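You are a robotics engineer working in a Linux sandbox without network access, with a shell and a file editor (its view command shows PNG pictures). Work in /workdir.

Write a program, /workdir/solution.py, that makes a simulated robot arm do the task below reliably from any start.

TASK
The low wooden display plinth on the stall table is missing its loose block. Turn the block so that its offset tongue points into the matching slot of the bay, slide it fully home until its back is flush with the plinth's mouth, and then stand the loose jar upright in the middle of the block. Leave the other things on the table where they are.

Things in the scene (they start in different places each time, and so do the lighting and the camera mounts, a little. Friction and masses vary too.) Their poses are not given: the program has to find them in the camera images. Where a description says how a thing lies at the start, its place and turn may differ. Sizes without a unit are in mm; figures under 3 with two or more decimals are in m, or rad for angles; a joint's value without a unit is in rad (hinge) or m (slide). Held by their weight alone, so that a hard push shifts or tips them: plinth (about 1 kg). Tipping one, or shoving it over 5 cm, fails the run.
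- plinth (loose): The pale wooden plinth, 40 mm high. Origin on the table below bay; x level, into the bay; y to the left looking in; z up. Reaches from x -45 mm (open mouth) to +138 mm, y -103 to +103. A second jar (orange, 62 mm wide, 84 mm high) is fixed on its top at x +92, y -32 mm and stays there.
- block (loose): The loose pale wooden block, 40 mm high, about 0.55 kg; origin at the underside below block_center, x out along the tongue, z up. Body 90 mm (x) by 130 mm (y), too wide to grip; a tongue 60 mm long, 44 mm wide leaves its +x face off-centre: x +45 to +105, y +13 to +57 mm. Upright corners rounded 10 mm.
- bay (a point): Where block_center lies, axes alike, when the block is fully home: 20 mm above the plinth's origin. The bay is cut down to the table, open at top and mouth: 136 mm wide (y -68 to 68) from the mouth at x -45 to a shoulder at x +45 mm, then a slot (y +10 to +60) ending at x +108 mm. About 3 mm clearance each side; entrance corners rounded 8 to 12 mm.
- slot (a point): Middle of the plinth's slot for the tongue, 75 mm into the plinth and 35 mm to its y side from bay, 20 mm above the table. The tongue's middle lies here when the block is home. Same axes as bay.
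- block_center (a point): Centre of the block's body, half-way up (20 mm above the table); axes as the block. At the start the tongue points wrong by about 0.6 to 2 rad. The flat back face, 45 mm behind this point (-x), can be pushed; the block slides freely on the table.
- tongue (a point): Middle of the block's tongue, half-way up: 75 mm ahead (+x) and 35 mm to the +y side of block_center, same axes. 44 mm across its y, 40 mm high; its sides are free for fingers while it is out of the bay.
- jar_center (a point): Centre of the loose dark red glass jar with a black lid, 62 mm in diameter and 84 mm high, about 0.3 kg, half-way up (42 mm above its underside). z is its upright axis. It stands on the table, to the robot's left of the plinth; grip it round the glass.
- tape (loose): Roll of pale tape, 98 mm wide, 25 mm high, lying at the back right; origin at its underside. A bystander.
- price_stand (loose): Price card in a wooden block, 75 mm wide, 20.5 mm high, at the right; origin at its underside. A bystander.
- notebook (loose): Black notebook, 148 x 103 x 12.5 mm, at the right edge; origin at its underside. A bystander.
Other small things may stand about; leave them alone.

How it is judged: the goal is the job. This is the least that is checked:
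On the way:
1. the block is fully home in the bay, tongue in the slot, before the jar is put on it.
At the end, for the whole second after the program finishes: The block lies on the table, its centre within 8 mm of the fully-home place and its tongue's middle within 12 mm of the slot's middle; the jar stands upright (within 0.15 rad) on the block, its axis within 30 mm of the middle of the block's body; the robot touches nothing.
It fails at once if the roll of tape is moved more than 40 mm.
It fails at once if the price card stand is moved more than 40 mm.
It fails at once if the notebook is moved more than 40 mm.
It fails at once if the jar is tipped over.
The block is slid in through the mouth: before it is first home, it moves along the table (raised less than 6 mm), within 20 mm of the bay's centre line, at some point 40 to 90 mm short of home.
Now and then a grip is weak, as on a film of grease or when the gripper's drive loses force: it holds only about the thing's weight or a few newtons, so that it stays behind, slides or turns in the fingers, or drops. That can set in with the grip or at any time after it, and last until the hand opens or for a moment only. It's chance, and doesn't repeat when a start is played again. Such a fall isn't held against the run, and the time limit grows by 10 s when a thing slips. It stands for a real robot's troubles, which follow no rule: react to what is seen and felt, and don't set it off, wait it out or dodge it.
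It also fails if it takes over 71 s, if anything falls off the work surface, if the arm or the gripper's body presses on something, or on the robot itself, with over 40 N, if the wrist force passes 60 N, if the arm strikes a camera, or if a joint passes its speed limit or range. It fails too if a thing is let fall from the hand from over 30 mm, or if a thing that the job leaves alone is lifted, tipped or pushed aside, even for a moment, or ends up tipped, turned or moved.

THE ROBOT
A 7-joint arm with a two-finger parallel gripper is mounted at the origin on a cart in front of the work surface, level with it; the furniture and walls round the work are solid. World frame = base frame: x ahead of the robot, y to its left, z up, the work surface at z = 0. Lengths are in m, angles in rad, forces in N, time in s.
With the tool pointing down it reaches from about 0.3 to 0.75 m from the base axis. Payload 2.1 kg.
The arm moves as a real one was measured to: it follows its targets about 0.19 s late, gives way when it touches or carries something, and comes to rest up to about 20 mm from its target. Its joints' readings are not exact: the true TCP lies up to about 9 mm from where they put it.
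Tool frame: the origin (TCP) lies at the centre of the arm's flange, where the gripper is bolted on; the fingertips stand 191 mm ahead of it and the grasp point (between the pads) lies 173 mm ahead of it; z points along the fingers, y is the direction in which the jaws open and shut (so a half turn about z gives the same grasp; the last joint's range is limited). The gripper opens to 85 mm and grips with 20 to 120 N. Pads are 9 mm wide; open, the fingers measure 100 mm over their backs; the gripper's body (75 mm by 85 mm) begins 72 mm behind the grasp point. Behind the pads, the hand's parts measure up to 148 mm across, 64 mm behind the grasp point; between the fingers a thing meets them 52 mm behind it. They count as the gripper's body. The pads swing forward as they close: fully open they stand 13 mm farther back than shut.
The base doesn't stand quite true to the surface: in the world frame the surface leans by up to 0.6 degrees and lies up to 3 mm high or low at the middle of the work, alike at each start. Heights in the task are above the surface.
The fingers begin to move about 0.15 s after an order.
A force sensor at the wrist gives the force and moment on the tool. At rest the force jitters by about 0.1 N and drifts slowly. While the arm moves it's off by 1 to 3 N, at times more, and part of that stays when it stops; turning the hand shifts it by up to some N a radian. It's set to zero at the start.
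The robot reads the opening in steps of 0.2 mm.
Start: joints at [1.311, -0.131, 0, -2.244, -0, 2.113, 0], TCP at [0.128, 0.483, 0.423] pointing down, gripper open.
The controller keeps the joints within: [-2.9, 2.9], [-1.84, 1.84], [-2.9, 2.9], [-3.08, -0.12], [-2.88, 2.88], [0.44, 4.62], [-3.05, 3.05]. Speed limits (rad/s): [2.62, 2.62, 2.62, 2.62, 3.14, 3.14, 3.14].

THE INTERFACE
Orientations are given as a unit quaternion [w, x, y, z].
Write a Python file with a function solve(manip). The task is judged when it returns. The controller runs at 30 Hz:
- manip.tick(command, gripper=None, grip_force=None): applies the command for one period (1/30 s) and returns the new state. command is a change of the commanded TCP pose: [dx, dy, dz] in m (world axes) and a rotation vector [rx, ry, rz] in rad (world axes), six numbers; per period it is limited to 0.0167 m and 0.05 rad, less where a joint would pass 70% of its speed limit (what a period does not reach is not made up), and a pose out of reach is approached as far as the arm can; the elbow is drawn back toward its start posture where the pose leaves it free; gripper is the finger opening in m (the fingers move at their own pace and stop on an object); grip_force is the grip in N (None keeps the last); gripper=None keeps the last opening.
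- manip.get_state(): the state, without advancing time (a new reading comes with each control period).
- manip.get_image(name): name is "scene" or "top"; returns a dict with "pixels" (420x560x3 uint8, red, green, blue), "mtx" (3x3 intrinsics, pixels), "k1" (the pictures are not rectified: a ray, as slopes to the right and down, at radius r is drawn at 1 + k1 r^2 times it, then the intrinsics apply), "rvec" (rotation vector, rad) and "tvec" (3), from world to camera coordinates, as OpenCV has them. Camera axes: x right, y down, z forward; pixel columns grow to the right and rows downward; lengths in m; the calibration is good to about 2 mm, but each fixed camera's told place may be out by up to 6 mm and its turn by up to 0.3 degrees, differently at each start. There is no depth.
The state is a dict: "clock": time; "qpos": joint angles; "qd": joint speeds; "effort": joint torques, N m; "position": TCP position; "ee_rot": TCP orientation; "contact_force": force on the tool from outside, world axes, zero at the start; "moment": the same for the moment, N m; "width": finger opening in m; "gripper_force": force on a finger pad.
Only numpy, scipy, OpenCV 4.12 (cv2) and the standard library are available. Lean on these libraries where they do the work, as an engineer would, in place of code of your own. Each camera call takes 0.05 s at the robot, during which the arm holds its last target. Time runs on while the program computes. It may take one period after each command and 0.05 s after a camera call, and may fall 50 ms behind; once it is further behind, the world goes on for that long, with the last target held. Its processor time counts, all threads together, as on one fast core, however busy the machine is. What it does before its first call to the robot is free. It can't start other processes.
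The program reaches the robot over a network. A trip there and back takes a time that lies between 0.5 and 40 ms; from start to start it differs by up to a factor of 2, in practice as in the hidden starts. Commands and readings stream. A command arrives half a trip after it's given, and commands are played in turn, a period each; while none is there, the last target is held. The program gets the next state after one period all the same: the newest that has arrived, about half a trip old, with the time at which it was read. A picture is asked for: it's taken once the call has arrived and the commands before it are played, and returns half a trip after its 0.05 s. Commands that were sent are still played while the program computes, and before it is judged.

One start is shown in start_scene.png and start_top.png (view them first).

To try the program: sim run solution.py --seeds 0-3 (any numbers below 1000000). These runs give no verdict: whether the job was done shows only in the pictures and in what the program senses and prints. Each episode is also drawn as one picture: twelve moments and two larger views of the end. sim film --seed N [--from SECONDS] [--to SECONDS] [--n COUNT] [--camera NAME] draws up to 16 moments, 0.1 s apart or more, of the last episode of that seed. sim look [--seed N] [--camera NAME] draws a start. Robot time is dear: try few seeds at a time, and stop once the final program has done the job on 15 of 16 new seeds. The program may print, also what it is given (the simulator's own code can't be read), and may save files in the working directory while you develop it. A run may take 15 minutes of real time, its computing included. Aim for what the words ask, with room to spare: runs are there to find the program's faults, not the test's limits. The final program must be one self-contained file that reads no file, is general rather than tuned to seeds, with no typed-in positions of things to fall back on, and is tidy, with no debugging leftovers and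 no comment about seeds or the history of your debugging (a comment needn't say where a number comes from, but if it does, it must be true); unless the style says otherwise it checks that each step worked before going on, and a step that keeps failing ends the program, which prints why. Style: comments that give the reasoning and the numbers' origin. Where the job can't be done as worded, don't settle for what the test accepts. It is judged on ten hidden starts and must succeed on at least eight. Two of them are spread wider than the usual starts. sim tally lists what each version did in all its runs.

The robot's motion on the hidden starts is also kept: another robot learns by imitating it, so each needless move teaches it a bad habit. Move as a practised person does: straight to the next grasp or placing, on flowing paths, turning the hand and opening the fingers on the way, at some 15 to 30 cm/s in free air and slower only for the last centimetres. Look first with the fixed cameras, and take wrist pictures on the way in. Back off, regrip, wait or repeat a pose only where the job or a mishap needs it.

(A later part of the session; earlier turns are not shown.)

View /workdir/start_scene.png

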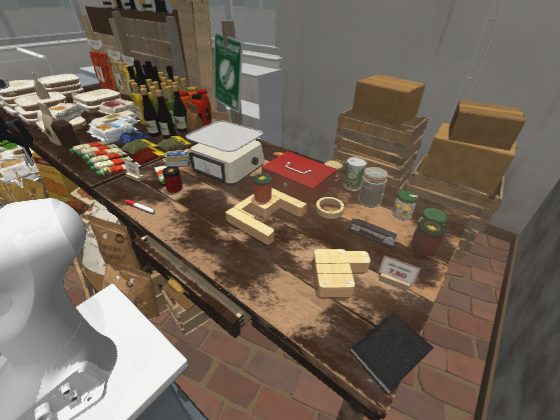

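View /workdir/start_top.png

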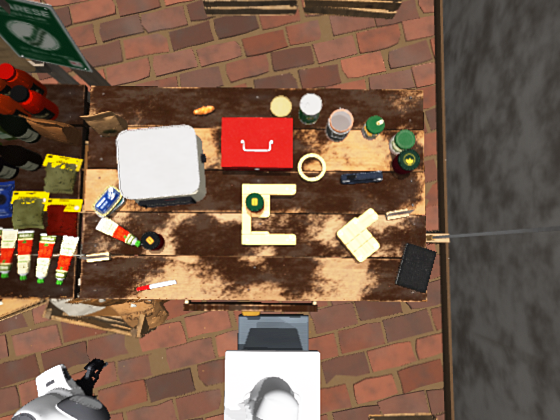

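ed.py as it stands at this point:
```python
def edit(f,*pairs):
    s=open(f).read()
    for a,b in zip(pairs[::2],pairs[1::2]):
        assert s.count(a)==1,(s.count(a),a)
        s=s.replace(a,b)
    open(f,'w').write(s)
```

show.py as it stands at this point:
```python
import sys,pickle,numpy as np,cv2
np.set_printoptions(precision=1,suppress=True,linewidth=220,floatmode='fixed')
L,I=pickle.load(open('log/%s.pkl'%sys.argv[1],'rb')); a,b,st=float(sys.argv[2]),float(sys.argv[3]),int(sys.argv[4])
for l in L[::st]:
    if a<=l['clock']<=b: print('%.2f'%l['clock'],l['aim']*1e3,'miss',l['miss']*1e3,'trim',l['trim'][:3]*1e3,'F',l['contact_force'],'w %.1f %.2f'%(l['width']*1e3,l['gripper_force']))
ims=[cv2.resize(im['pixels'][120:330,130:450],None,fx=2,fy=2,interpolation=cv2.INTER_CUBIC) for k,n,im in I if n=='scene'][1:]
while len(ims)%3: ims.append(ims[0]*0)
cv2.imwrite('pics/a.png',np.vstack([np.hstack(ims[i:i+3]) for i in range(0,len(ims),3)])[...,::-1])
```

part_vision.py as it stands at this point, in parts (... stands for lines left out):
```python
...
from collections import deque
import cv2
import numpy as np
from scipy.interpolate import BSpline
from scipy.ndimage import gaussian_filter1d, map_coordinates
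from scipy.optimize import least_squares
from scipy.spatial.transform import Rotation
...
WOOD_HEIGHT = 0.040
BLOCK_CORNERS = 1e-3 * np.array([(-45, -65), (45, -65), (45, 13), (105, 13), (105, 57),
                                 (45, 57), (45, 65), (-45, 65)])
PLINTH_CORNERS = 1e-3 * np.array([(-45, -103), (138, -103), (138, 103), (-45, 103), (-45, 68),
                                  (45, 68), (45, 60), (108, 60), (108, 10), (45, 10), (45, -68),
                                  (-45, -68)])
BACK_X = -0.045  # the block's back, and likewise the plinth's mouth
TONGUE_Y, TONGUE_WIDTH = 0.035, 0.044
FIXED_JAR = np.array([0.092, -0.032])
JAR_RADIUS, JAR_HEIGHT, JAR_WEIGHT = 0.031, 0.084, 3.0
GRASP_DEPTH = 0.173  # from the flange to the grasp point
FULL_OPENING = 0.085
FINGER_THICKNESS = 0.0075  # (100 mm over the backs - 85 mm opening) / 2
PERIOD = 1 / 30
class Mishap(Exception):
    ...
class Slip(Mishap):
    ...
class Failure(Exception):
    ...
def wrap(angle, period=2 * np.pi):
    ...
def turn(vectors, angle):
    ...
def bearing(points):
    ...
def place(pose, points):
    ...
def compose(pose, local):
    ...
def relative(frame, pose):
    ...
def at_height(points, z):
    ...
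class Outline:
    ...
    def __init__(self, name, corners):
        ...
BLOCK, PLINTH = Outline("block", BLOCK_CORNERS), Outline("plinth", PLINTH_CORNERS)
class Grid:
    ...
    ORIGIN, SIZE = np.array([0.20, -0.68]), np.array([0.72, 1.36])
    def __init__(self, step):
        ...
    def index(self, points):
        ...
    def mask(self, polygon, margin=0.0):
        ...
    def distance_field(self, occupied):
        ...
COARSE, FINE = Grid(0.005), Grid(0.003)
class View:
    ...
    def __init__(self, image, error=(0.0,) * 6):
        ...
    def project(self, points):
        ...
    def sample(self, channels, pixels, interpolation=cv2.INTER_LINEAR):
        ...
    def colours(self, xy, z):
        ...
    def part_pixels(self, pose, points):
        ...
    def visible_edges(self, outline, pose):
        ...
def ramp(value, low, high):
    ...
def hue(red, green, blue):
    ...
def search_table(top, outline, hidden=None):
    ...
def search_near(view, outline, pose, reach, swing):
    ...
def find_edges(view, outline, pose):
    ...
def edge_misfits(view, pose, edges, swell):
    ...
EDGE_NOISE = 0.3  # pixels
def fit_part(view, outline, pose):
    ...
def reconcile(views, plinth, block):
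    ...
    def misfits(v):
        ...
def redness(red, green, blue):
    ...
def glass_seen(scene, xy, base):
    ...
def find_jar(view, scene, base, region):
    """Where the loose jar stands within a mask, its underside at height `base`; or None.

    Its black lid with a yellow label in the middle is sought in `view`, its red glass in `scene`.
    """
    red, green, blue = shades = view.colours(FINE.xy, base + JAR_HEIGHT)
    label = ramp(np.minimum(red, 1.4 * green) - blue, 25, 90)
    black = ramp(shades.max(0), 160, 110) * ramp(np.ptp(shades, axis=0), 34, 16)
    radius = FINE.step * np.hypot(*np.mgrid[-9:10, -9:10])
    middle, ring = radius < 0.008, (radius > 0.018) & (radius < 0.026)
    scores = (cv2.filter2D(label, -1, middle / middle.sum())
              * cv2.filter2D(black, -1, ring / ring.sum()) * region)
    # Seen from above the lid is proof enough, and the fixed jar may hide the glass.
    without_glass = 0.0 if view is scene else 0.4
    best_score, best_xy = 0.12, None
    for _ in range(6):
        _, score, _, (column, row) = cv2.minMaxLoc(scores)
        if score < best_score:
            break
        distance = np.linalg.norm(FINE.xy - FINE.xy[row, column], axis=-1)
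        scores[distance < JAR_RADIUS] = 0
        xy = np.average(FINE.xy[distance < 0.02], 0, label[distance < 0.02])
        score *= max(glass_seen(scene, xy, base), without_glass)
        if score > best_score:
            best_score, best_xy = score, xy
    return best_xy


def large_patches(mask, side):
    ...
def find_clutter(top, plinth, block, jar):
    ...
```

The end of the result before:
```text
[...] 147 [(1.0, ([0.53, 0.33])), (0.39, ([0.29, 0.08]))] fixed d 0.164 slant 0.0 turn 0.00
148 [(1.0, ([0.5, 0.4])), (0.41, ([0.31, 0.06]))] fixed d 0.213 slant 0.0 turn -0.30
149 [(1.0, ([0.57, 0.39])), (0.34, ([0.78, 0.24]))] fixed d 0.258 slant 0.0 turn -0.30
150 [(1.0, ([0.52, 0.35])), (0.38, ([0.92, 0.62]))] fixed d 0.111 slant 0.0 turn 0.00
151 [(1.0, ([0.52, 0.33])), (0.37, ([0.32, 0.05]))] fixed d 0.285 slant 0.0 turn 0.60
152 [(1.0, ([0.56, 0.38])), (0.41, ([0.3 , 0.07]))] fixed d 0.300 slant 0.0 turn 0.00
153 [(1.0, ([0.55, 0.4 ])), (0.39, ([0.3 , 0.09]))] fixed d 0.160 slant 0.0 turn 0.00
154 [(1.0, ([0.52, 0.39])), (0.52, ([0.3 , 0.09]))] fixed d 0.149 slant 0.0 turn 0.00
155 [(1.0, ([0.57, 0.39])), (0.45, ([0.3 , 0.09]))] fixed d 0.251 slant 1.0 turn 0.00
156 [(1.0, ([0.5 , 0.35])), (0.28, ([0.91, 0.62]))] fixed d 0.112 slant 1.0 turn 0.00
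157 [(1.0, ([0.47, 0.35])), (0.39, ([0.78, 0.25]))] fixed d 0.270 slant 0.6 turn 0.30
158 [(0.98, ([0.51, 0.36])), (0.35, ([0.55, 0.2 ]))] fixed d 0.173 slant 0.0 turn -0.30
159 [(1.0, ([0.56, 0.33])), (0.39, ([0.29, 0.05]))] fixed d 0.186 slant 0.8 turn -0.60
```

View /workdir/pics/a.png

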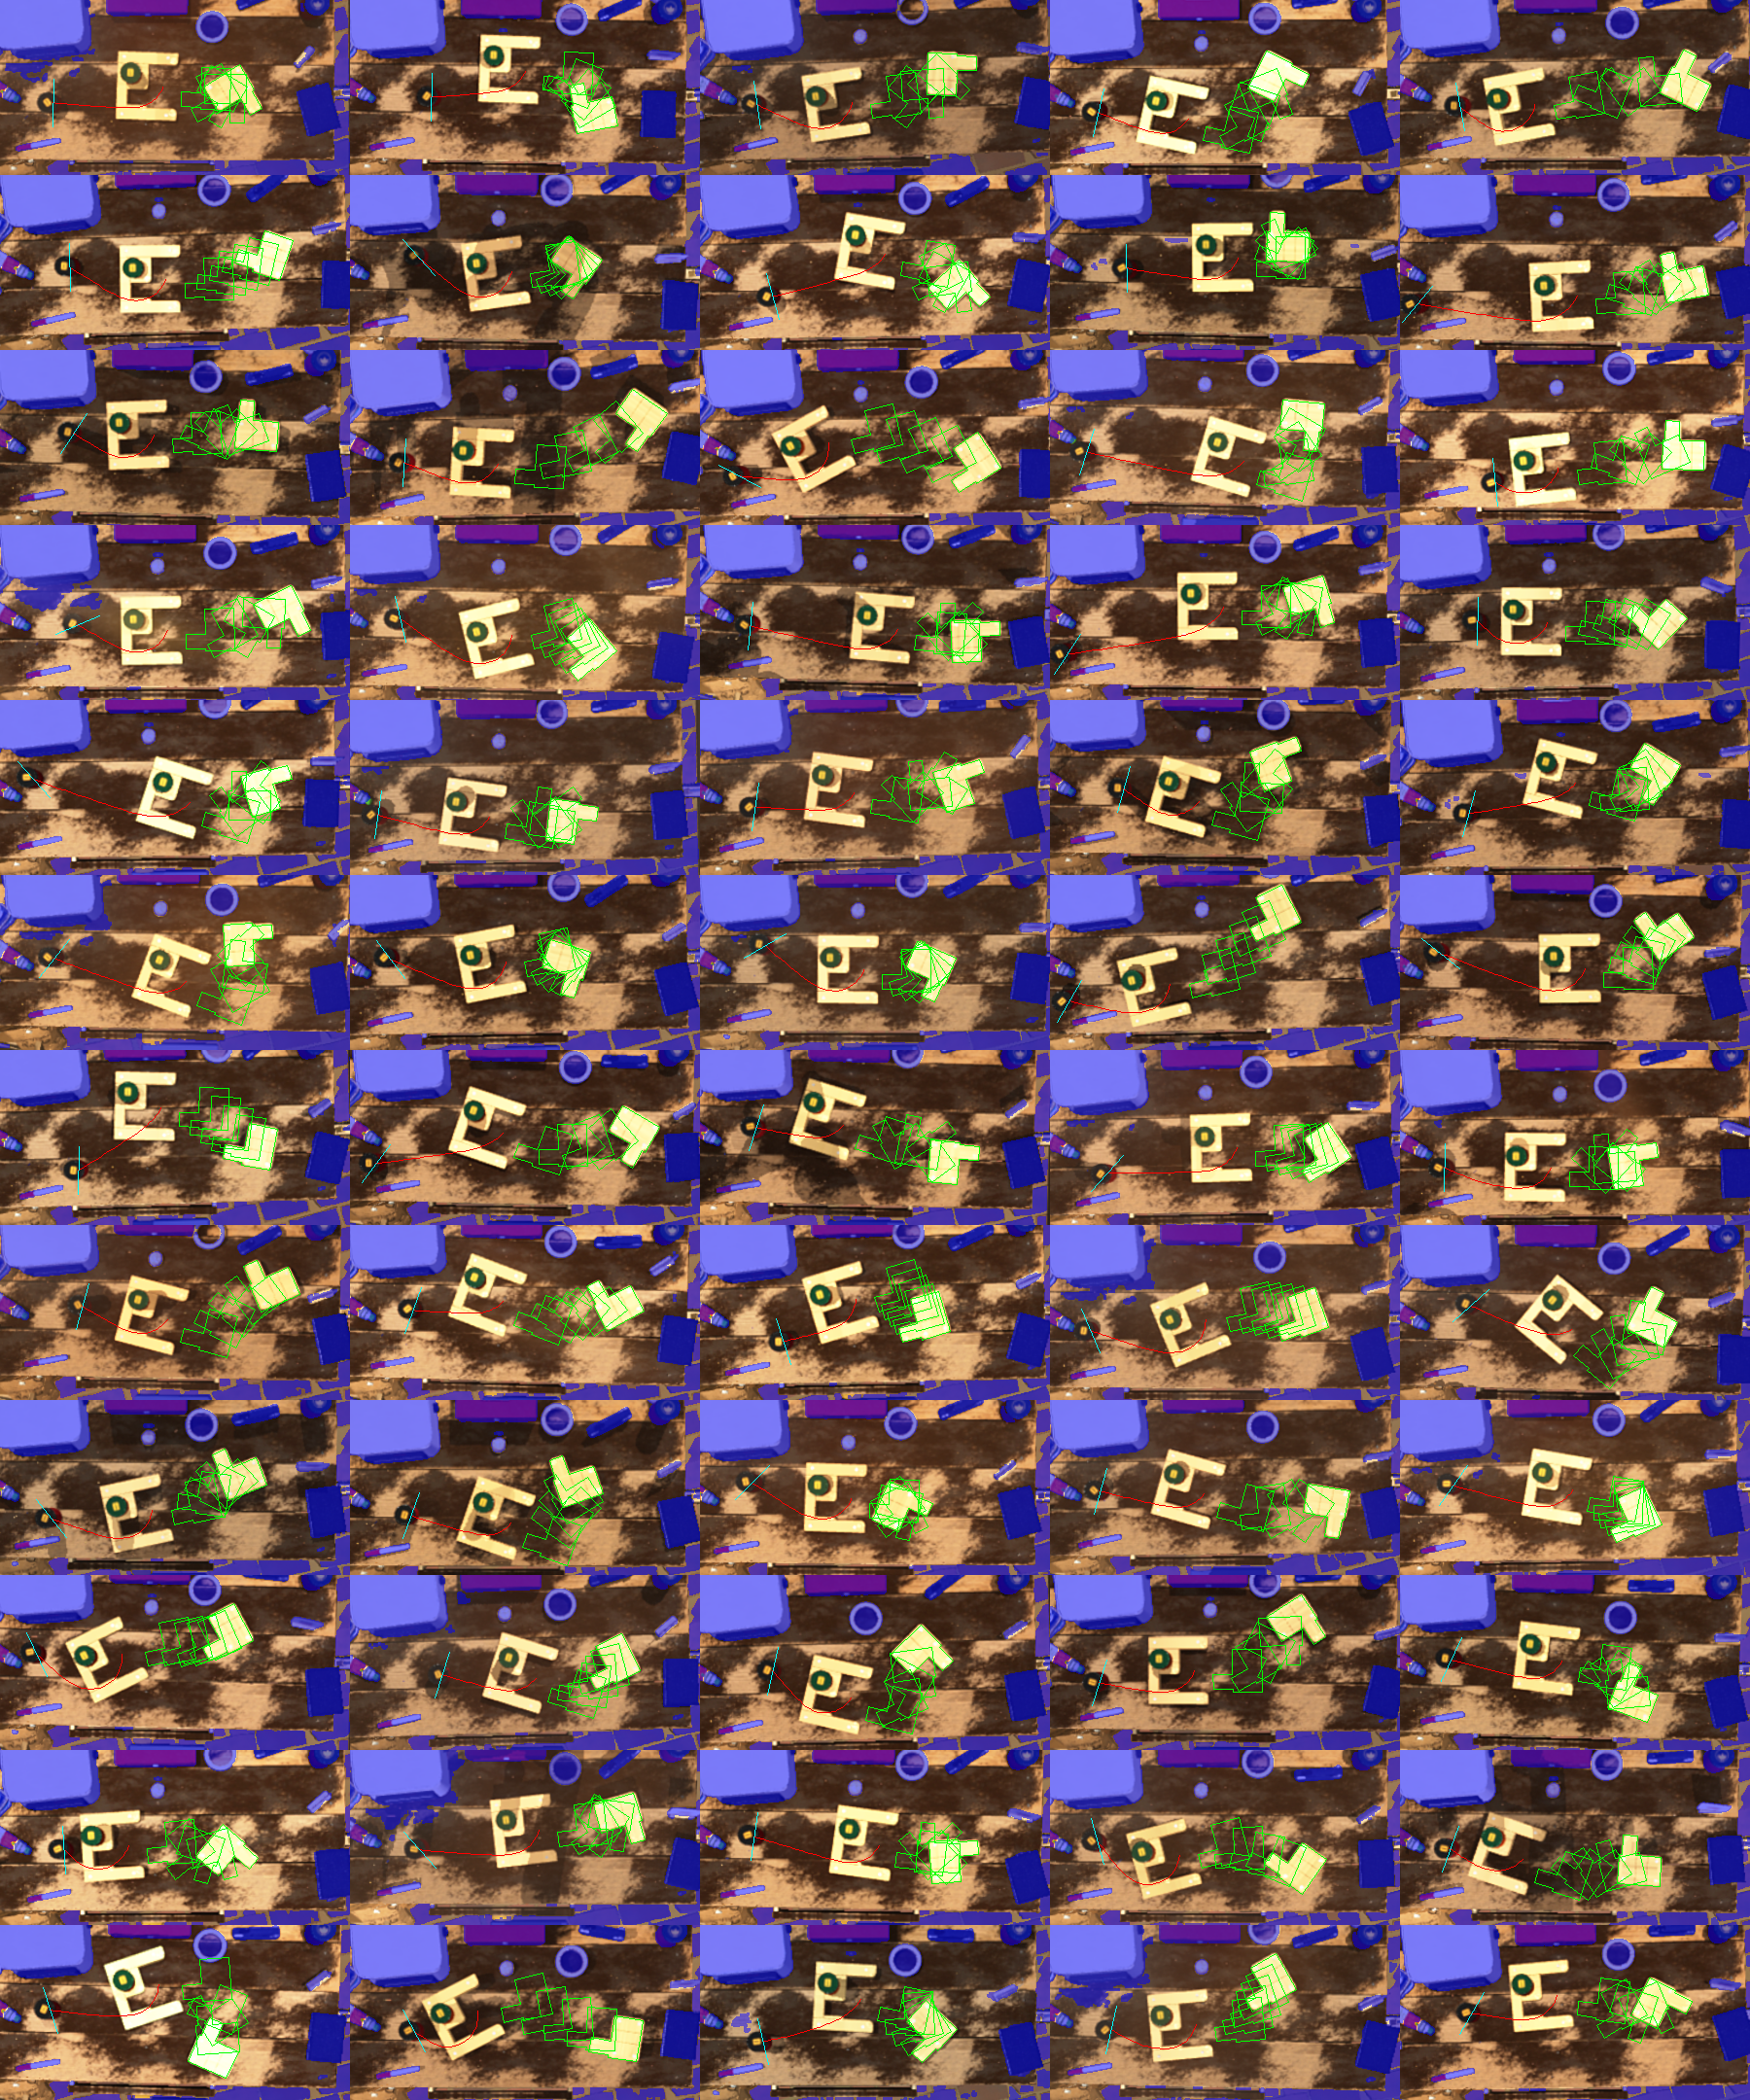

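```bash
cd /workdir; python3 - <<'E'
from ed import edit
edit('part_vision.py','''    # Seen from above the lid is proof enough, and the fixed jar may hide the glass.
    without_glass = 0.0 if view is scene else 0.4
    best_score, best_xy = 0.12, None''','''    best_score, best_xy = 0.15, None''',
'''        score *= max(glass_seen(scene, xy, base), without_glass)
''','''        # The fixed jar may hide the glass, but a clear lid seen from above is proof enough: in
        # sample pictures it scored over 0.8, and nothing else over 0.7.
        if view is scene or score < 0.75:
            score *= glass_seen(scene, xy, base)
''')
E
cat part_vision.py part_rest.py wrap.py > dev.py
cat dev.py - > fA.py <<'E'
ST={}
def FAULT(g,a,L,J):
    if g>0:
        for k in ST:
            if ST[k]=='on': ST[k]='done'
        return g
    if a.width<.05 and 'b' not in ST and len(L)>20 and all(l['gripper_force']>30 for l in L[-20:]): ST['b']='on'
    if ST.get('b')=='on':
        ST['n']=ST.get('n',0)+1
        return .049 if ST['n']<25 else 0
    if a.weight_held and 'j' not in ST: ST['j']='on'
    if ST.get('j')=='on': return .0635 if a.point[2]<.108 else 0
    if a.weight_held and ST.get('j')=='done' and 'k' not in ST and np.linalg.norm(a.point[:2]-J[0].jar)>.05: ST['k']='on'
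    if ST.get('k')=='on':
        ST['m']=ST.get('m',0)+1
        return .063 if ST['m']<10 else 0
    return g
E
cat dev.py - > fB.py <<'E'
ST={}
_pb=Job.push_block_home
def _pp(self):
    if 'p' not in ST:
        ST['p']=1; real=self.entry; self.entry=real+(0,-.016,0)
        try: _pb(self)
        finally: self.entry=real
    else: _pb(self)
    self.hand_eye_at_jar[:2]+=turn([0,.017],self.plinth[2])
Job.push_block_home=_pp
E
sim run fA.py --seeds 5,6; sim run fB.py --seeds 7,9
```

```text
seed 5: ran (24.42 s, 0.17 s of it while the program computed)
  peaks (forces smoothed over 0.04 s; joint_speed as a share of its limit): {'wrist_N': 8.76, 'joint_speed': 0.49}
  printed:
      survey [0.607 0.034 1.499] [-0.2646  0.1074  2.4166] [0.544 0.332] 0.0 slant [-0.162  0.    -0.   ]
      grip first 46.1 side -1.0 final 42.1 F 72 Fz max 1 yaw 0.77
    5.8 s: the tongue slipped in the fingers
      6.96 B [-229.4   83.8 1825.5] sup 0.85 he [0. 0. 0.]
      grip first 42.0 side 0.2 final 42.0 F 72 Fz max 0 yaw 0.18
      10.74 B [-158.9    0.6  -31.6] sup 1.23 he [0. 0. 0.]
      11.50 B [-139.7   -0.8   -7.3] sup 1.15 he [0. 0. 0.]
      pushed [0.7, 0.7, 0.7, 0.7, 0.7, 0.7, 0.8, 0.8, 1.8, 2.0] he [-0. -6.  0.]
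      18.35 P [ 1.   0.5 -0.2] sup 0.85 he [-0. -6.  0.]
      18.35 B [ -1.1   1.8 -22. ] sup 0.79 he [-0. -6.  0.]
      grip first 64.2 side 0.6 final 60.2 F 67 Fz max 5 yaw -1.64
    Done: the block is home and the jar stands on it.
      end glass 0.98 t 22.9
      jar on block [2. 2.]
    log 87279
seed 6: ran (33.07 s, 0.31 s of it while the program computed)
  peaks (forces smoothed over 0.04 s; joint_speed as a share of its limit): {'wrist_N': 10.58, 'joint_speed': 0.36}
  printed:
      survey [0.591 0.084 1.297] [-0.4549 -0.1163 -0.3535] [0.45  0.442] 0.0 slant [-0.162  0.    -0.   ]
      grip first 51.0 side 0.4 final 42.1 F 71 Fz max 1 yaw 0.94
    5.7 s: the block met something
      survey [0.591 0.084 1.297] [-0.4387 -0.1002 -0.4161] [0.45  0.443] 0.0 slant [-0.162  0.    -0.   ]
      grip first 51.2 side -2.3 final 42.0 F 71 Fz max 2 yaw 0.88
    14.1 s: the tongue slipped in the fingers
      15.16 B [-359.9  -68.8 -222.6] sup 1.20 he [0. 0. 0.]
      grip first 46.1 side -2.9 final 42.0 F 71 Fz max 2 yaw 1.07
      18.71 B [-162.5    3.5   12.2] sup 1.31 he [0. 0. 0.]
      19.56 B [-136.9    1.3    1.4] sup 1.26 he [0. 0. 0.]
      pushed [0.6, 0.6, 0.6, 0.6, 0.6, 0.6, 0.6, 0.6, 2.0, 2.0] he [ 2.4 -6.9  0. ]
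      26.70 P [ 0.8  0.4 -0.2] sup 0.88 he [ 2.4 -6.9  0. ]
      26.70 B [ -1.6   0.6 -18.1] sup 0.88 he [ 2.4 -6.9  0. ]
      grip first 69.2 side 1.5 final 60.6 F 70 Fz max 1 yaw 1.15
    Done: the block is home and the jar stands on it.
      end glass 0.94 t 31.6
      jar on block [ 0. -4.]
    log 30859
seed 5 drawn, picture: /workdir/pics/film_28_5.png
seed 6 drawn, picture: /workdir/pics/film_28_6.png
2 run
seed 7: ran (37.64 s, 0.47 s of it while the program computed)
  peaks (forces smoothed over 0.04 s; joint_speed as a share of its limit): {'wrist_N': 14.95, 'joint_speed': 0.37}
  printed:
      survey [0.532 0.031 1.269] [-0.3048 -0.1059 -1.585 ] [0.435 0.461] 0.0 slant [-0.162  0.    -0.   ]
      grip first 51.0 side -0.5 final 42.3 F 71 Fz max 1 yaw -0.32
      7.47 B [-156.3    3.2   48.1] sup 1.10 he [0. 0. 0.]
      8.19 B [-138.9    1.     3.6] sup 1.16 he [0. 0. 0.]
      pushed [0.8, 0.8, 0.8, 0.7, 0.7, 0.8, 0.8, 0.3, 0.6, 0.5] he [ 2.1 -8.4  0. ]
      15.91 P [ 9.2 -2.7 25. ] sup 0.94 he [ 2.1 -8.4  0. ]
      15.91 B [ -5.9   1.5 -40.5] sup 0.91 he [ 2.1 -8.4  0. ]
    15.9 s: the block is not fully home
      survey [0.536 0.037 1.292] [-0.0057  0.0011 -0.0359] [0.432 0.457] 0.0 slant [-0.162  0.    -0.   ]
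      pushed [0.6, 0.8, 0.8, 0.8, 0.8, 0.8, 0.7, 1.4, 1.0, 1.1] he [ 3.8 -2.5  0. ]
    25.5 s: the hand met something on its way to a grasp
      survey [0.535 0.037 1.292] [-0.0009  0.001  -0.0129] [0.433 0.455] 0.0 slant [-0.162  0.    -0.   ]
      grip first 74.1 side -2.2 final 56.9 F 63 Fz max 11 yaw 1.14
    Done: the block is home and the jar stands on it.
      end glass 0.65 t 36.2
      jar on block [10. -0.]
    log 22089
seed 9: ran (25.0 s, 0.34 s of it while the program computed)
  peaks (forces smoothed over 0.04 s; joint_speed as a share of its limit): {'wrist_N': 12.85, 'joint_speed': 0.45}
  printed:
      survey [0.583 0.06  1.886] [-0.273   0.1706 -2.217 ] [0.528 0.261] 0.0 slant [-0.162  0.    -0.   ]
      grip first 52.4 side -1.0 final 42.3 F 71 Fz max 11 yaw -0.33
      7.47 B [-152.5   -2.1   32. ] sup 1.03 he [0. 0. 0.]
      8.20 B [-136.1   -2.1   10.3] sup 1.05 he [0. 0. 0.]
      pushed [0.6, 0.6, 0.6, 0.7, 0.7, 0.7, 0.6, 0.6, 1.1, 1.7] he [ 1.  -6.4  0. ]
    14.3 s: the hand met something on its way to a grasp
      survey [0.581 0.064 1.906] [-0.001   0.001  -0.0284] [0.523 0.258] 0.0 slant [-0.162  0.    -0.   ]
      grip first 84.4 side -0.1 final 61.0 F 68 Fz max 1 yaw 1.88
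    Done: the block is home and the jar stands on it.
      end glass 0.97 t 23.5
      jar on block [-2.  3.]
    log 83923
seed 7 drawn, picture: /workdir/pics/film_30_7.png
seed 9 drawn, picture: /workdir/pics/film_30_9.png
2 run
```

```bash
cd /workdir; python3 show.py 30859 4.6 5.9 1 | cut -c1-190; python3 show.py 87279 18.6 20.6 2| cut -c1-190; python3 show.py 22089 10 12.8 2 | cut -c1-190
```

```text
4.61 [ 591.3 -309.5   29.3  943.9] miss [ -3.6  -4.3  -2.1 -16.1   8.9  -8.6] trim [ 3.1 -1.9  2.0] F [ 1.1 -0.5  0.4] w 72.0 0.00
4.64 [ 591.3 -309.5   29.1  943.9] miss [ -3.2  -4.0  -1.4 -16.1   8.2  -8.9] trim [ 2.9 -2.2  1.9] F [ 1.4 -0.3  0.1] w 72.0 0.00
4.67 [ 591.3 -309.5   29.0  943.9] miss [ -2.6  -3.4  -0.3 -15.3   7.4  -9.3] trim [ 2.7 -2.4  1.9] F [ 1.1 -0.6  0.5] w 72.0 0.00
4.71 [ 591.3 -309.5   29.0  943.9] miss [ -2.2  -2.5   0.8 -13.9   6.6 -10.3] trim [ 2.6 -2.5  1.9] F [ 0.8 -0.7  0.5] w 72.0 0.00
4.74 [ 591.3 -309.5   29.0  943.9] miss [ -1.5  -1.4   2.0 -11.7   5.5 -11.3] trim [ 2.5 -2.6  2.0] F [ 1.2 -0.7  0.1] w 72.0 0.00
4.78 [ 591.3 -309.5   29.0  943.9] miss [ -0.8  -0.2   2.9  -9.0   3.8 -11.6] trim [ 2.4 -2.7  2.2] F [ 1.3 -0.9 -0.0] w 72.0 0.00
4.81 [ 591.3 -309.5   29.0  943.9] miss [  0.1   0.9   3.7  -6.3   0.8 -10.9] trim [ 2.5 -2.6  2.5] F [ 1.3 -0.9 -0.3] w 72.0 0.00
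4.84 [ 591.3 -309.5   29.0  943.9] miss [ 0.9  1.8  3.9 -3.5 -1.8 -9.7] trim [ 2.5 -2.5  2.7] F [ 1.6 -1.0  0.3] w 72.0 0.00
4.88 [ 591.3 -309.5   29.0  943.9] miss [ 1.4  2.5  3.9 -1.0 -3.9 -8.0] trim [ 2.6 -2.3  3.0] F [ 1.4 -1.0  0.2] w 72.0 0.00
4.91 [ 591.3 -309.5   29.0  943.9] miss [ 1.6  2.7  3.9  0.9 -5.5 -6.5] trim [ 2.7 -2.1  3.3] F [ 1.3 -0.7  0.1] w 72.0 0.00
4.94 [ 591.3 -309.5   29.0  943.9] miss [ 1.7  2.6  4.0  1.9 -6.7 -5.0] trim [ 2.8 -1.9  3.5] F [ 1.2 -0.8  0.2] w 72.0 0.00
4.97 [ 591.3 -309.5   29.0  943.9] miss [ 1.6  2.2  4.1  2.3 -7.3 -4.1] trim [ 2.9 -1.8  3.8] F [ 1.1 -1.1 -0.0] w 72.0 0.00
5.01 [ 591.3 -309.5   29.0  943.9] miss [ 1.2  1.4  4.0  1.9 -7.3 -3.4] trim [ 3.0 -1.7  4.1] F [ 1.5 -0.7  0.0] w 70.7 0.00
5.04 [ 591.3 -309.5   29.0  943.9] miss [ 0.8  0.5  4.0  0.9 -7.1 -3.2] trim [ 3.1 -1.7  4.3] F [ 1.2 -0.4 -0.2] w 66.0 0.00
5.08 [ 591.3 -309.5   29.0  943.9] miss [ 0.2 -0.5  3.9 -0.3 -6.5 -3.3] trim [ 3.1 -1.7  4.6] F [ 1.5 -0.8 -0.2] w 61.2 0.00
5.11 [ 591.3 -309.5   29.0  943.9] miss [-0.3 -1.4  3.7 -1.5 -5.8 -3.7] trim [ 3.1 -1.8  4.8] F [ 1.9 -0.9 -0.6] w 56.2 0.00
5.14 [ 591.3 -309.5   29.0  943.9] miss [-0.7 -2.0  3.4 -2.5 -5.0 -4.1] trim [ 3.0 -1.9  5.1] F [ 1.3 -0.7 -0.5] w 51.0 0.34
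5.17 [ 591.3 -309.5   29.0  943.9] miss [-1.0 -2.5  3.2 -3.4 -4.5 -4.5] trim [ 2.9 -2.1  5.3] F [ 2.7 -1.9  0.6] w 46.1 0.85
5.21 [ 591.3 -309.5   29.0  943.9] miss [-1.7 -2.1  2.5 -2.1 -2.3 -4.9] trim [ 2.8 -2.2  5.4] F [-0.4  0.3 -1.4] w 42.1 73.47
5.24 [ 591.3 -309.5   29.0  943.9] miss [-2.2 -1.7  1.6 -1.6 -0.2 -4.8] trim [ 2.7 -2.3  5.6] F [ 0.8 -0.4 -3.2] w 42.1 71.12
5.28 [ 591.3 -309.5   29.0  943.9] miss [-2.5 -1.4  0.7 -1.7  0.9 -4.3] trim [ 2.5 -2.4  5.6] F [ 2.0 -0.3 -3.1] w 42.1 71.20
5.31 [ 591.2 -309.5   28.9  943.9] miss [-2.3 -1.2  0.7 -2.6  1.1 -4.2] trim [ 2.4 -2.5  5.6] F [ 1.6  0.1 -2.8] w 42.1 71.46
5.34 [ 591.2 -309.4   28.8  944.1] miss [-2.0 -1.0  1.0 -3.3  0.7 -4.5] trim [ 2.2 -2.6  5.7] F [ 1.4  0.8 -0.6] w 42.1 71.71
5.38 [ 591.1 -308.9   28.7  944.6] miss [-1.6 -0.7  1.4 -3.5 -0.1 -5.1] trim [ 2.1 -2.6  5.8] F [1.4 0.9 0.5] w 42.1 71.90
5.41 [ 591.0 -308.1   28.7  945.5] miss [-1.5 -0.5  1.4 -3.5 -0.1 -5.3] trim [ 2.0 -2.7  5.9] F [ 1.1  0.7 -0.1] w 42.1 71.50
5.44 [ 590.7 -306.7   28.7  947.0] miss [-1.8 -0.2  1.2 -2.9  0.7 -5.9] trim [ 1.9 -2.7  6.0] F [ 1.9  0.4 -0.8] w 42.1 71.01
5.47 [ 590.3 -304.7   28.7  949.3] miss [-2.0 -0.0  1.0 -1.8  1.5 -5.7] trim [ 1.8 -2.7  6.0] F [ 2.2 -1.1 -1.4] w 43.3 24.90
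5.51 [ 589.8 -301.9   28.7  952.4] miss [-2.3  0.5  0.9  0.8  2.6 -5.3] trim [ 1.6 -2.7  6.1] F [ 1.8 -2.3  0.3] w 43.6 16.13
5.54 [ 589.2 -298.4   28.7  956.3] miss [-2.5  1.2  0.8  4.8  3.5 -4.3] trim [ 1.4 -2.6  6.2] F [ 2.4 -3.1  0.2] w 43.6 14.18
5.58 [ 588.4 -294.2   28.7  961.0] miss [-2.8  2.3  0.8  9.5  4.7 -2.6] trim [ 1.2 -2.4  6.2] F [ 2.6 -3.8  0.2] w 43.6 13.66
5.61 [ 587.5 -289.5   28.7  966.3] miss [-2.9  3.5  0.7 13.3  5.4  0.1] trim [ 1.1 -2.2  6.3] F [ 2.0 -3.5  0.2] w 43.6 13.50
5.64 [ 586.5 -284.3   28.7  972.1] miss [-2.8  4.5  0.6 15.5  5.6  3.3] trim [ 0.9 -1.9  6.3] F [ 2.1 -2.9 -0.2] w 43.6 13.38
5.67 [ 585.5 -278.9   28.7  978.1] miss [-2.5  5.4  0.6 16.1  5.2  6.5] trim [ 0.7 -1.5  6.3] F [ 2.3 -3.1  0.7] w 43.6 13.15
5.71 [ 584.4 -273.4   28.7  984.3] miss [-2.2  6.0  0.5 15.3  4.6  9.4] trim [ 0.5 -1.1  6.4] F [ 1.7 -3.2 -0.2] w 43.6 12.91
5.74 [ 583.4 -267.8   28.7  990.5] miss [-1.9  6.4  0.5 13.2  4.0 11.7] trim [ 0.4 -0.7  6.4] F [-4.9 -6.1 26.2] w 42.1 69.41
5.78 [ 588.2 -290.9   28.4  958.9] miss [0.0 0.0 0.0 0.0 0.0 0.0] trim [ 0.4 -0.7  6.4] F [ 1.0 -3.7 -2.4] w 42.0 71.79
5.81 [ 588.2 -290.9   28.4  958.9] miss [ 0.7 -4.8 -1.3  9.5  4.7 -5.2] trim [ 0.5 -1.0  6.3] F [ 0.0 -2.3 -1.4] w 42.0 71.97
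5.84 [ 588.2 -290.9   28.4  958.9] miss [  2.4 -11.2  -1.5   4.0   2.8 -11.0] trim [ 0.6 -1.8  6.2] F [-0.0 -2.3 -1.5] w 42.0 72.21
5.88 [ 588.2 -290.9   28.4  958.9] miss [  4.0 -17.9  -1.3   0.2   1.2 -18.2] trim [ 0.9 -3.0  6.1] F [ 1.1  0.3 -0.7] w 42.0 72.37
18.63 [  546.3   329.4    52.0 -1644.7] miss [-1.3  0.4  0.4  2.1  0.5  3.8] trim [ 2.3 -0.2  3.4] F [ 2.2 -4.7  0.1] w 83.7 0.00
18.70 [  546.3   329.4    52.0 -1644.7] miss [-1.5  0.6  0.4  2.3  0.6  4.2] trim [ 2.1 -0.2  3.4] F [ 2.5 -4.5  0.1] w 74.1 0.00
18.77 [  546.3   329.4    52.0 -1644.7] miss [-1.4  0.5  0.4  2.5  0.7  3.8] trim [ 1.9 -0.1  3.5] F [ 3.3 -5.8  5.0] w 64.2 4.09
18.83 [  546.3   329.4    52.0 -1644.7] miss [-2.1  0.0 -1.1  1.7  3.2  3.5] trim [ 1.7 -0.1  3.4] F [ 2.1 -5.0 -1.3] w 60.2 66.71
18.90 [  546.3   329.4    52.0 -1644.7] miss [-2.3 -0.4 -2.2  1.4  5.0  2.8] trim [ 1.4 -0.1  3.2] F [ 2.1 -4.6 -2.8] w 60.2 66.65
18.97 [  546.3   329.4    52.6 -1644.7] miss [-1.1 -0.2 -0.9  3.3  3.1  1.9] trim [ 1.2 -0.1  3.0] F [ 2.6 -4.7  2.4] w 60.2 67.33
19.03 [  546.3   329.4    54.7 -1644.7] miss [-1.1 -0.4 -1.0  3.5  3.4  2.1] trim [ 1.0 -0.2  2.9] F [ 2.3 -4.8 -2.1] w 60.2 66.75
19.10 [  546.3   329.4    59.3 -1644.7] miss [-1.1 -0.6 -0.7  2.4  3.2  3.5] trim [ 0.9 -0.3  2.8] F [ 2.4 -4.9 -3.6] w 63.4 11.99
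19.17 [  546.3   329.4    66.7 -1644.7] miss [-0.7 -1.1  0.5 -0.7  1.0  3.6] trim [ 0.8 -0.4  2.8] F [ 1.8 -4.9 -4.3] w 63.6 9.95
19.23 [  546.3   329.4    76.2 -1644.7] miss [-0.1 -1.7  2.3 -4.6 -2.3  1.1] trim [ 0.8 -0.6  3.0] F [ 2.9 -4.8 -4.4] w 63.6 9.93
19.30 [  546.3   329.4    86.7 -1644.7] miss [ 0.2 -2.0  4.0 -7.5 -4.3 -2.5] trim [ 0.8 -0.9  3.5] F [ 2.8 -4.9 -4.3] w 63.6 9.93
19.37 [  546.3   329.0    97.1 -1644.8] miss [ 0.2 -1.8  5.1 -8.2 -4.3 -5.1] trim [ 0.8 -1.1  4.1] F [ 2.8 -4.1 -3.7] w 63.6 9.94
19.43 [  546.2   327.1   106.3 -1644.9] miss [-0.2 -1.2  4.8 -7.2 -2.7 -5.6] trim [ 0.8 -1.3  4.8] F [ 2.8 -5.2 -2.7] w 63.6 9.94
19.50 [  546.1   322.1   113.4 -1645.2] miss [-0.9 -0.4  3.3 -6.0  0.1 -4.7] trim [ 0.7 -1.4  5.3] F [ 1.9 -4.0 -3.9] w 63.6 9.94
19.57 [  546.0   313.4   117.6 -1645.7] miss [-1.9 -0.2  0.8 -5.8  4.1 -3.9] trim [ 0.5 -1.4  5.5] F [ 2.9 -2.8 -2.0] w 63.6 9.93
19.63 [  545.8   301.3   119.5 -1646.4] miss [-2.9 -0.5 -2.2 -4.9  8.4 -3.8] trim [ 0.1 -1.5  5.3] F [ 2.4 -1.5 -2.5] w 63.6 9.94
19.70 [  545.5   287.2   120.0 -1647.2] miss [-3.2 -0.8 -4.4 -3.0 11.5 -3.6] trim [-0.3 -1.6  4.8] F [ 2.4 -2.0 -2.0] w 63.6 9.94
19.77 [  545.3   272.6   120.0 -1648.1] miss [-2.2 -1.1 -5.4 -0.9  9.1 -3.6] trim [-0.6 -1.7  4.1] F [ 3.2 -2.3 -3.5] w 62.4 25.59
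19.83 [  545.1   257.9   120.0 -1649.0] miss [-0.2 -0.8 -4.8  2.0  1.7 -3.0] trim [-0.7 -1.8  3.4] F [ 2.3 -3.9 -1.9] w 60.2 64.69
19.90 [  545.0   243.3   120.0 -1649.9] miss [ 1.5 -0.0 -2.9  4.0 -5.6 -2.0] trim [-0.6 -1.8  3.0] F [ 3.2 -4.0 -3.3] w 60.2 64.70
19.97 [  544.9   228.6   120.0 -1650.7] miss [ 2.1  0.7 -0.6  4.1 -9.3 -1.1] trim [-0.3 -1.8  2.8] F [ 2.3 -4.7 -3.4] w 60.2 64.71
20.03 [  544.8   213.9   120.0 -1651.6] miss [ 1.5  1.3  1.4  2.9 -9.4 -0.4] trim [-0.1 -1.6  2.9] F [ 2.8 -6.0 -2.6] w 60.2 64.72
20.10 [  544.9   199.3   120.0 -1652.5] miss [ 0.4  1.5  2.6  1.3 -7.1  0.1] trim [ 0.0 -1.4  3.2] F [ 1.1 -5.7 -3.3] w 60.2 64.72
20.17 [  544.9   184.6   120.0 -1653.4] miss [-0.5  1.5  2.8  0.2 -4.6  0.2] trim [-0.0 -1.2  3.6] F [ 2.8 -5.7 -3.8] w 60.2 64.72
20.23 [  545.0   169.9   120.0 -1654.3] miss [-1.0  1.2  2.1 -0.0 -2.9  0.4] trim [-0.1 -1.1  3.9] F [ 3.2 -4.2 -3.3] w 60.2 64.72
20.30 [  545.3   155.3   120.0 -1655.1] miss [-0.9  0.8  0.6  0.3 -2.2  0.2] trim [-0.3 -0.9  4.1] F [ 2.3 -3.8 -3.7] w 60.2 64.72
20.37 [  545.8   140.6   120.0 -1656.0] miss [-0.4  0.1 -1.0  0.4 -2.1  0.0] trim [-0.3 -0.9  4.0] F [ 2.8 -4.5 -2.4] w 60.2 64.72
20.43 [  546.8   126.0   120.0 -1656.9] miss [ 0.3 -0.5 -2.4  0.1 -1.9 -0.4] trim [-0.3 -1.0  3.7] F [ 1.9 -4.3 -3.1] w 60.2 64.72
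20.50 [  548.6   111.6   120.0 -1657.9] miss [ 1.0 -0.9 -3.1 -0.5 -1.7 -0.5] trim [-0.2 -1.1  3.3] F [ 2.5 -3.9 -2.2] w 60.2 64.71
20.57 [  551.7    97.4   120.0 -1658.8] miss [ 1.5 -0.9 -3.0 -1.1 -1.3 -0.6] trim [-0.0 -1.2  2.9] F [ 1.9 -4.4 -1.5] w 60.2 64.71
10.01 [ 472.2 -155.7   29.0 1272.7] miss [ 0.3  0.0  0.8 -0.1 -4.2 -1.0] trim [ 3.1 -1.2  3.5] F [ 0.1  0.3 -0.3] w 72.0 0.00
10.07 [ 474.5 -151.5   29.0 1272.5] miss [-0.4 -0.5  1.4  0.6 -2.5 -0.8] trim [ 3.1 -1.3  3.7] F [-2.6 -4.1  0.8] w 72.0 2.53
10.14 [ 477.3 -149.2   29.0 1272.1] miss [-0.5 -0.6  1.4  1.1 -2.0 -1.9] trim [ 3.0 -1.4  3.9] F [-1.3 -0.9 -1.3] w 72.0 0.68
10.21 [ 481.0 -146.7   29.0 1271.5] miss [-0.3  0.1  1.1  1.4 -0.9 -2.4] trim [ 2.9 -1.4  4.0] F [-1.7 -0.9 -1.4] w 72.0 0.70
10.28 [ 485.4 -144.0   29.0 1270.8] miss [-0.2 -0.6  0.7  1.6 -0.3 -2.6] trim [ 2.9 -1.4  4.1] F [-1.5 -0.8 -1.0] w 72.0 0.57
10.34 [ 489.6 -140.9   29.0 1270.1] miss [ 0.4 -0.3  0.4  1.6 -0.3 -2.2] trim [ 2.9 -1.5  4.2] F [-1.9 -1.0 -1.1] w 72.0 0.53
10.41 [ 493.3 -137.2   29.0 1269.6] miss [ 1.1  0.3  0.2  1.5 -0.7 -1.8] trim [ 3.1 -1.5  4.2] F [-1.5 -1.5 -0.2] w 72.0 0.51
10.47 [ 496.1 -132.7   29.0 1269.3] miss [ 1.6  1.2  0.2  1.3 -0.8 -1.0] trim [ 3.3 -1.3  4.3] F [-1.1 -2.0 -0.4] w 72.0 0.66
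10.54 [ 498.2 -127.6   29.0 1269.2] miss [ 1.7  2.0  0.2  1.0 -0.5 -0.4] trim [ 3.5 -1.1  4.3] F [-1.3 -2.3  1.3] w 72.0 0.70
10.61 [ 500.0 -122.1   29.0 1269.2] miss [ 1.4  2.6  0.3  0.6 -0.1  0.3] trim [ 3.7 -0.8  4.3] F [-0.4 -2.0  0.4] w 72.0 0.42
10.68 [ 501.7 -116.6   29.0 1269.2] miss [0.6 2.8 0.3 0.4 1.1 1.4] trim [ 3.8 -0.4  4.4] F [-1.1 -1.7 -0.0] w 72.0 0.73
10.74 [ 503.4 -111.0   29.0 1269.2] miss [-0.3  2.5  0.2  0.3  2.3  2.0] trim [ 3.8 -0.1  4.4] F [-0.8 -1.4 -0.8] w 72.0 0.61
10.81 [ 505.2 -105.4   29.0 1269.2] miss [-0.7  1.7  0.2  0.3  2.9  2.1] trim [3.7 0.2 4.4] F [-1.3 -1.3 -1.0] w 72.0 0.59
10.88 [ 507.0  -99.7   29.0 1269.2] miss [-1.0  0.6  0.2  0.2  3.3  1.3] trim [3.6 0.3 4.4] F [-0.8 -1.4 -0.4] w 72.0 0.49
10.94 [ 508.7  -94.0   29.0 1269.2] miss [-0.6  0.6  0.2  0.9  2.7  2.2] trim [3.5 0.4 4.5] F [-0.8 -2.7 -0.7] w 72.0 1.25
11.01 [ 510.5  -88.3   29.0 1269.2] miss [0.1 1.4 0.3 1.3 1.3 2.6] trim [3.5 0.5 4.5] F [-0.5 -2.1 -0.4] w 72.0 1.26
11.07 [ 512.0  -82.6   29.0 1269.2] miss [ 0.8  2.4  0.3  1.3 -0.1  2.4] trim [3.6 0.8 4.6] F [-1.0 -2.3 -0.6] w 72.0 1.20
11.14 [ 512.9  -76.8   29.0 1269.2] miss [ 1.2  3.2  0.2  1.1 -0.9  1.8] trim [3.7 1.2 4.6] F [-1.6 -2.1 -1.7] w 72.0 1.11
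11.21 [ 513.2  -70.9   29.0 1269.2] miss [ 1.3  3.2  0.3  0.7 -0.9  0.9] trim [3.9 1.6 4.6] F [-2.4 -2.1 -0.5] w 72.0 0.93
11.28 [ 513.0  -65.0   29.0 1269.2] miss [ 1.2  2.5  0.3  0.5 -1.0  0.1] trim [4.1 2.0 4.7] F [-0.1 -2.0 -0.0] w 72.0 0.63
11.34 [ 512.6  -59.0   29.0 1269.2] miss [ 0.6  1.5  0.3  1.3 -1.1 -1.1] trim [4.2 2.2 4.7] F [-0.8 -2.9  0.7] w 72.0 1.46
11.41 [ 512.1  -53.1   29.0 1269.2] miss [-0.2  0.9  0.3  2.2 -1.5 -2.3] trim [4.2 2.4 4.8] F [-0.4 -1.9 -1.8] w 72.0 0.69
11.47 [ 511.6  -47.1   29.0 1269.2] miss [-1.2  0.2  0.3  2.1 -1.5 -2.4] trim [4.0 2.4 4.8] F [ 0.0 -2.1 -1.0] w 72.0 0.87
11.54 [ 511.3  -41.5   29.0 1269.2] miss [-2.3 -0.3  0.4  1.5 -1.0 -2.0] trim [3.8 2.4 4.8] F [-0.3 -2.1 -0.9] w 72.0 0.88
11.61 [ 511.1  -36.8   29.0 1269.2] miss [-3.0 -0.4  0.4  0.9 -0.1 -1.4] trim [3.4 2.4 4.9] F [ 0.8 -2.4 -0.5] w 72.0 0.79
11.68 [ 511.3  -33.2   29.0 1269.2] miss [-3.1 -0.1  0.5  0.4  0.4 -0.9] trim [3.0 2.3 5.0] F [ 0.5 -1.9 -1.0] w 72.0 0.73
11.74 [ 511.7  -30.7   29.0 1269.2] miss [-2.7  0.3  0.5  0.0  0.2 -0.8] trim [2.6 2.4 5.0] F [ 0.1 -2.6 -0.3] w 72.0 0.85
11.81 [ 512.3  -28.7   29.0 1269.2] miss [-2.3  0.8  0.4 -0.2 -0.2  0.7] trim [2.3 2.4 5.1] F [ 1.0 -2.3 -0.6] w 72.0 0.83
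11.88 [ 512.9  -26.8   29.0 1269.2] miss [-2.0  1.2  0.4 -0.1 -0.1  1.7] trim [2.0 2.6 5.1] F [ 0.2 -1.8 -0.6] w 72.0 0.70
11.94 [ 513.5  -24.9   29.0 1269.2] miss [-1.6  1.6  0.4 -0.2  0.0  2.8] trim [1.8 2.8 5.2] F [ 1.2 -2.5 -0.6] w 72.0 0.92
12.01 [ 514.1  -23.0   29.0 1269.2] miss [-1.3  1.6  0.3 -0.2  0.2  3.3] trim [1.6 3.0 5.2] F [ 0.8 -2.4 -0.7] w 72.0 0.80
12.07 [ 514.6  -21.3   29.0 1269.2] miss [-0.9  1.4  0.2 -0.2  0.4  3.2] trim [1.5 3.2 5.3] F [ 0.8 -2.2 -1.1] w 72.0 0.83
12.14 [ 515.0  -20.0   29.0 1269.2] miss [-0.6  0.9  0.1 -0.3  0.7  2.5] trim [1.4 3.3 5.3] F [ 0.6 -1.8 -0.7] w 72.0 0.78
12.21 [ 515.3  -19.2   29.0 1269.2] miss [-0.5  0.3 -0.1 -0.3  1.3  1.5] trim [1.3 3.4 5.3] F [ 1.0 -1.7 -0.2] w 72.0 0.75
12.28 [ 515.3  -18.9   29.0 1269.2] miss [-0.4 -0.2 -0.2 -0.4  1.7  0.6] trim [1.3 3.4 5.3] F [ 1.2 -1.9 -0.7] w 72.0 0.74
12.34 [ 515.4  -18.9   29.0 1269.2] miss [-0.3 -0.5 -0.3 -0.4  1.9 -0.0] trim [1.2 3.3 5.2] F [ 0.9 -1.7 -0.4] w 72.0 0.75
12.41 [ 515.4  -18.9   29.0 1269.2] miss [-0.2 -0.4 -0.3 -0.4  1.9 -0.2] trim [1.2 3.3 5.2] F [ 0.1 -1.5  0.1] w 72.0 0.57
12.47 [ 515.3  -18.9   29.0 1269.2] miss [-0.2 -0.3 -0.3 -0.4  1.9 -0.1] trim [1.1 3.2 5.1] F [ 0.1 -1.5  0.2] w 72.0 0.41
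12.54 [ 515.3  -19.2   29.2 1269.2] miss [-0.2 -0.4 -0.3 -0.4  1.8 -0.3] trim [1.1 3.2 5.1] F [ 0.1 -1.4  0.1] w 72.0 0.36
12.61 [ 514.9  -20.2   29.9 1269.2] miss [-0.2 -0.4 -0.3 -0.4  1.9 -0.2] trim [1.1 3.1 5.1] F [ 0.3 -1.4  0.1] w 72.0 0.40
12.68 [ 514.3  -22.2   32.2 1269.2] miss [-0.3 -0.6 -0.2 -0.4  1.9 -0.1] trim [1.1 3.1 5.0] F [ 0.2  0.2 -0.0] w 77.9 0.00
12.74 [ 513.6  -24.6   37.4 1269.2] miss [-0.6 -1.3 -0.0 -0.3  1.9 -0.9] trim [1.0 2.9 5.0] F [ 0.3  0.2 -0.7] w 84.9 0.00
```

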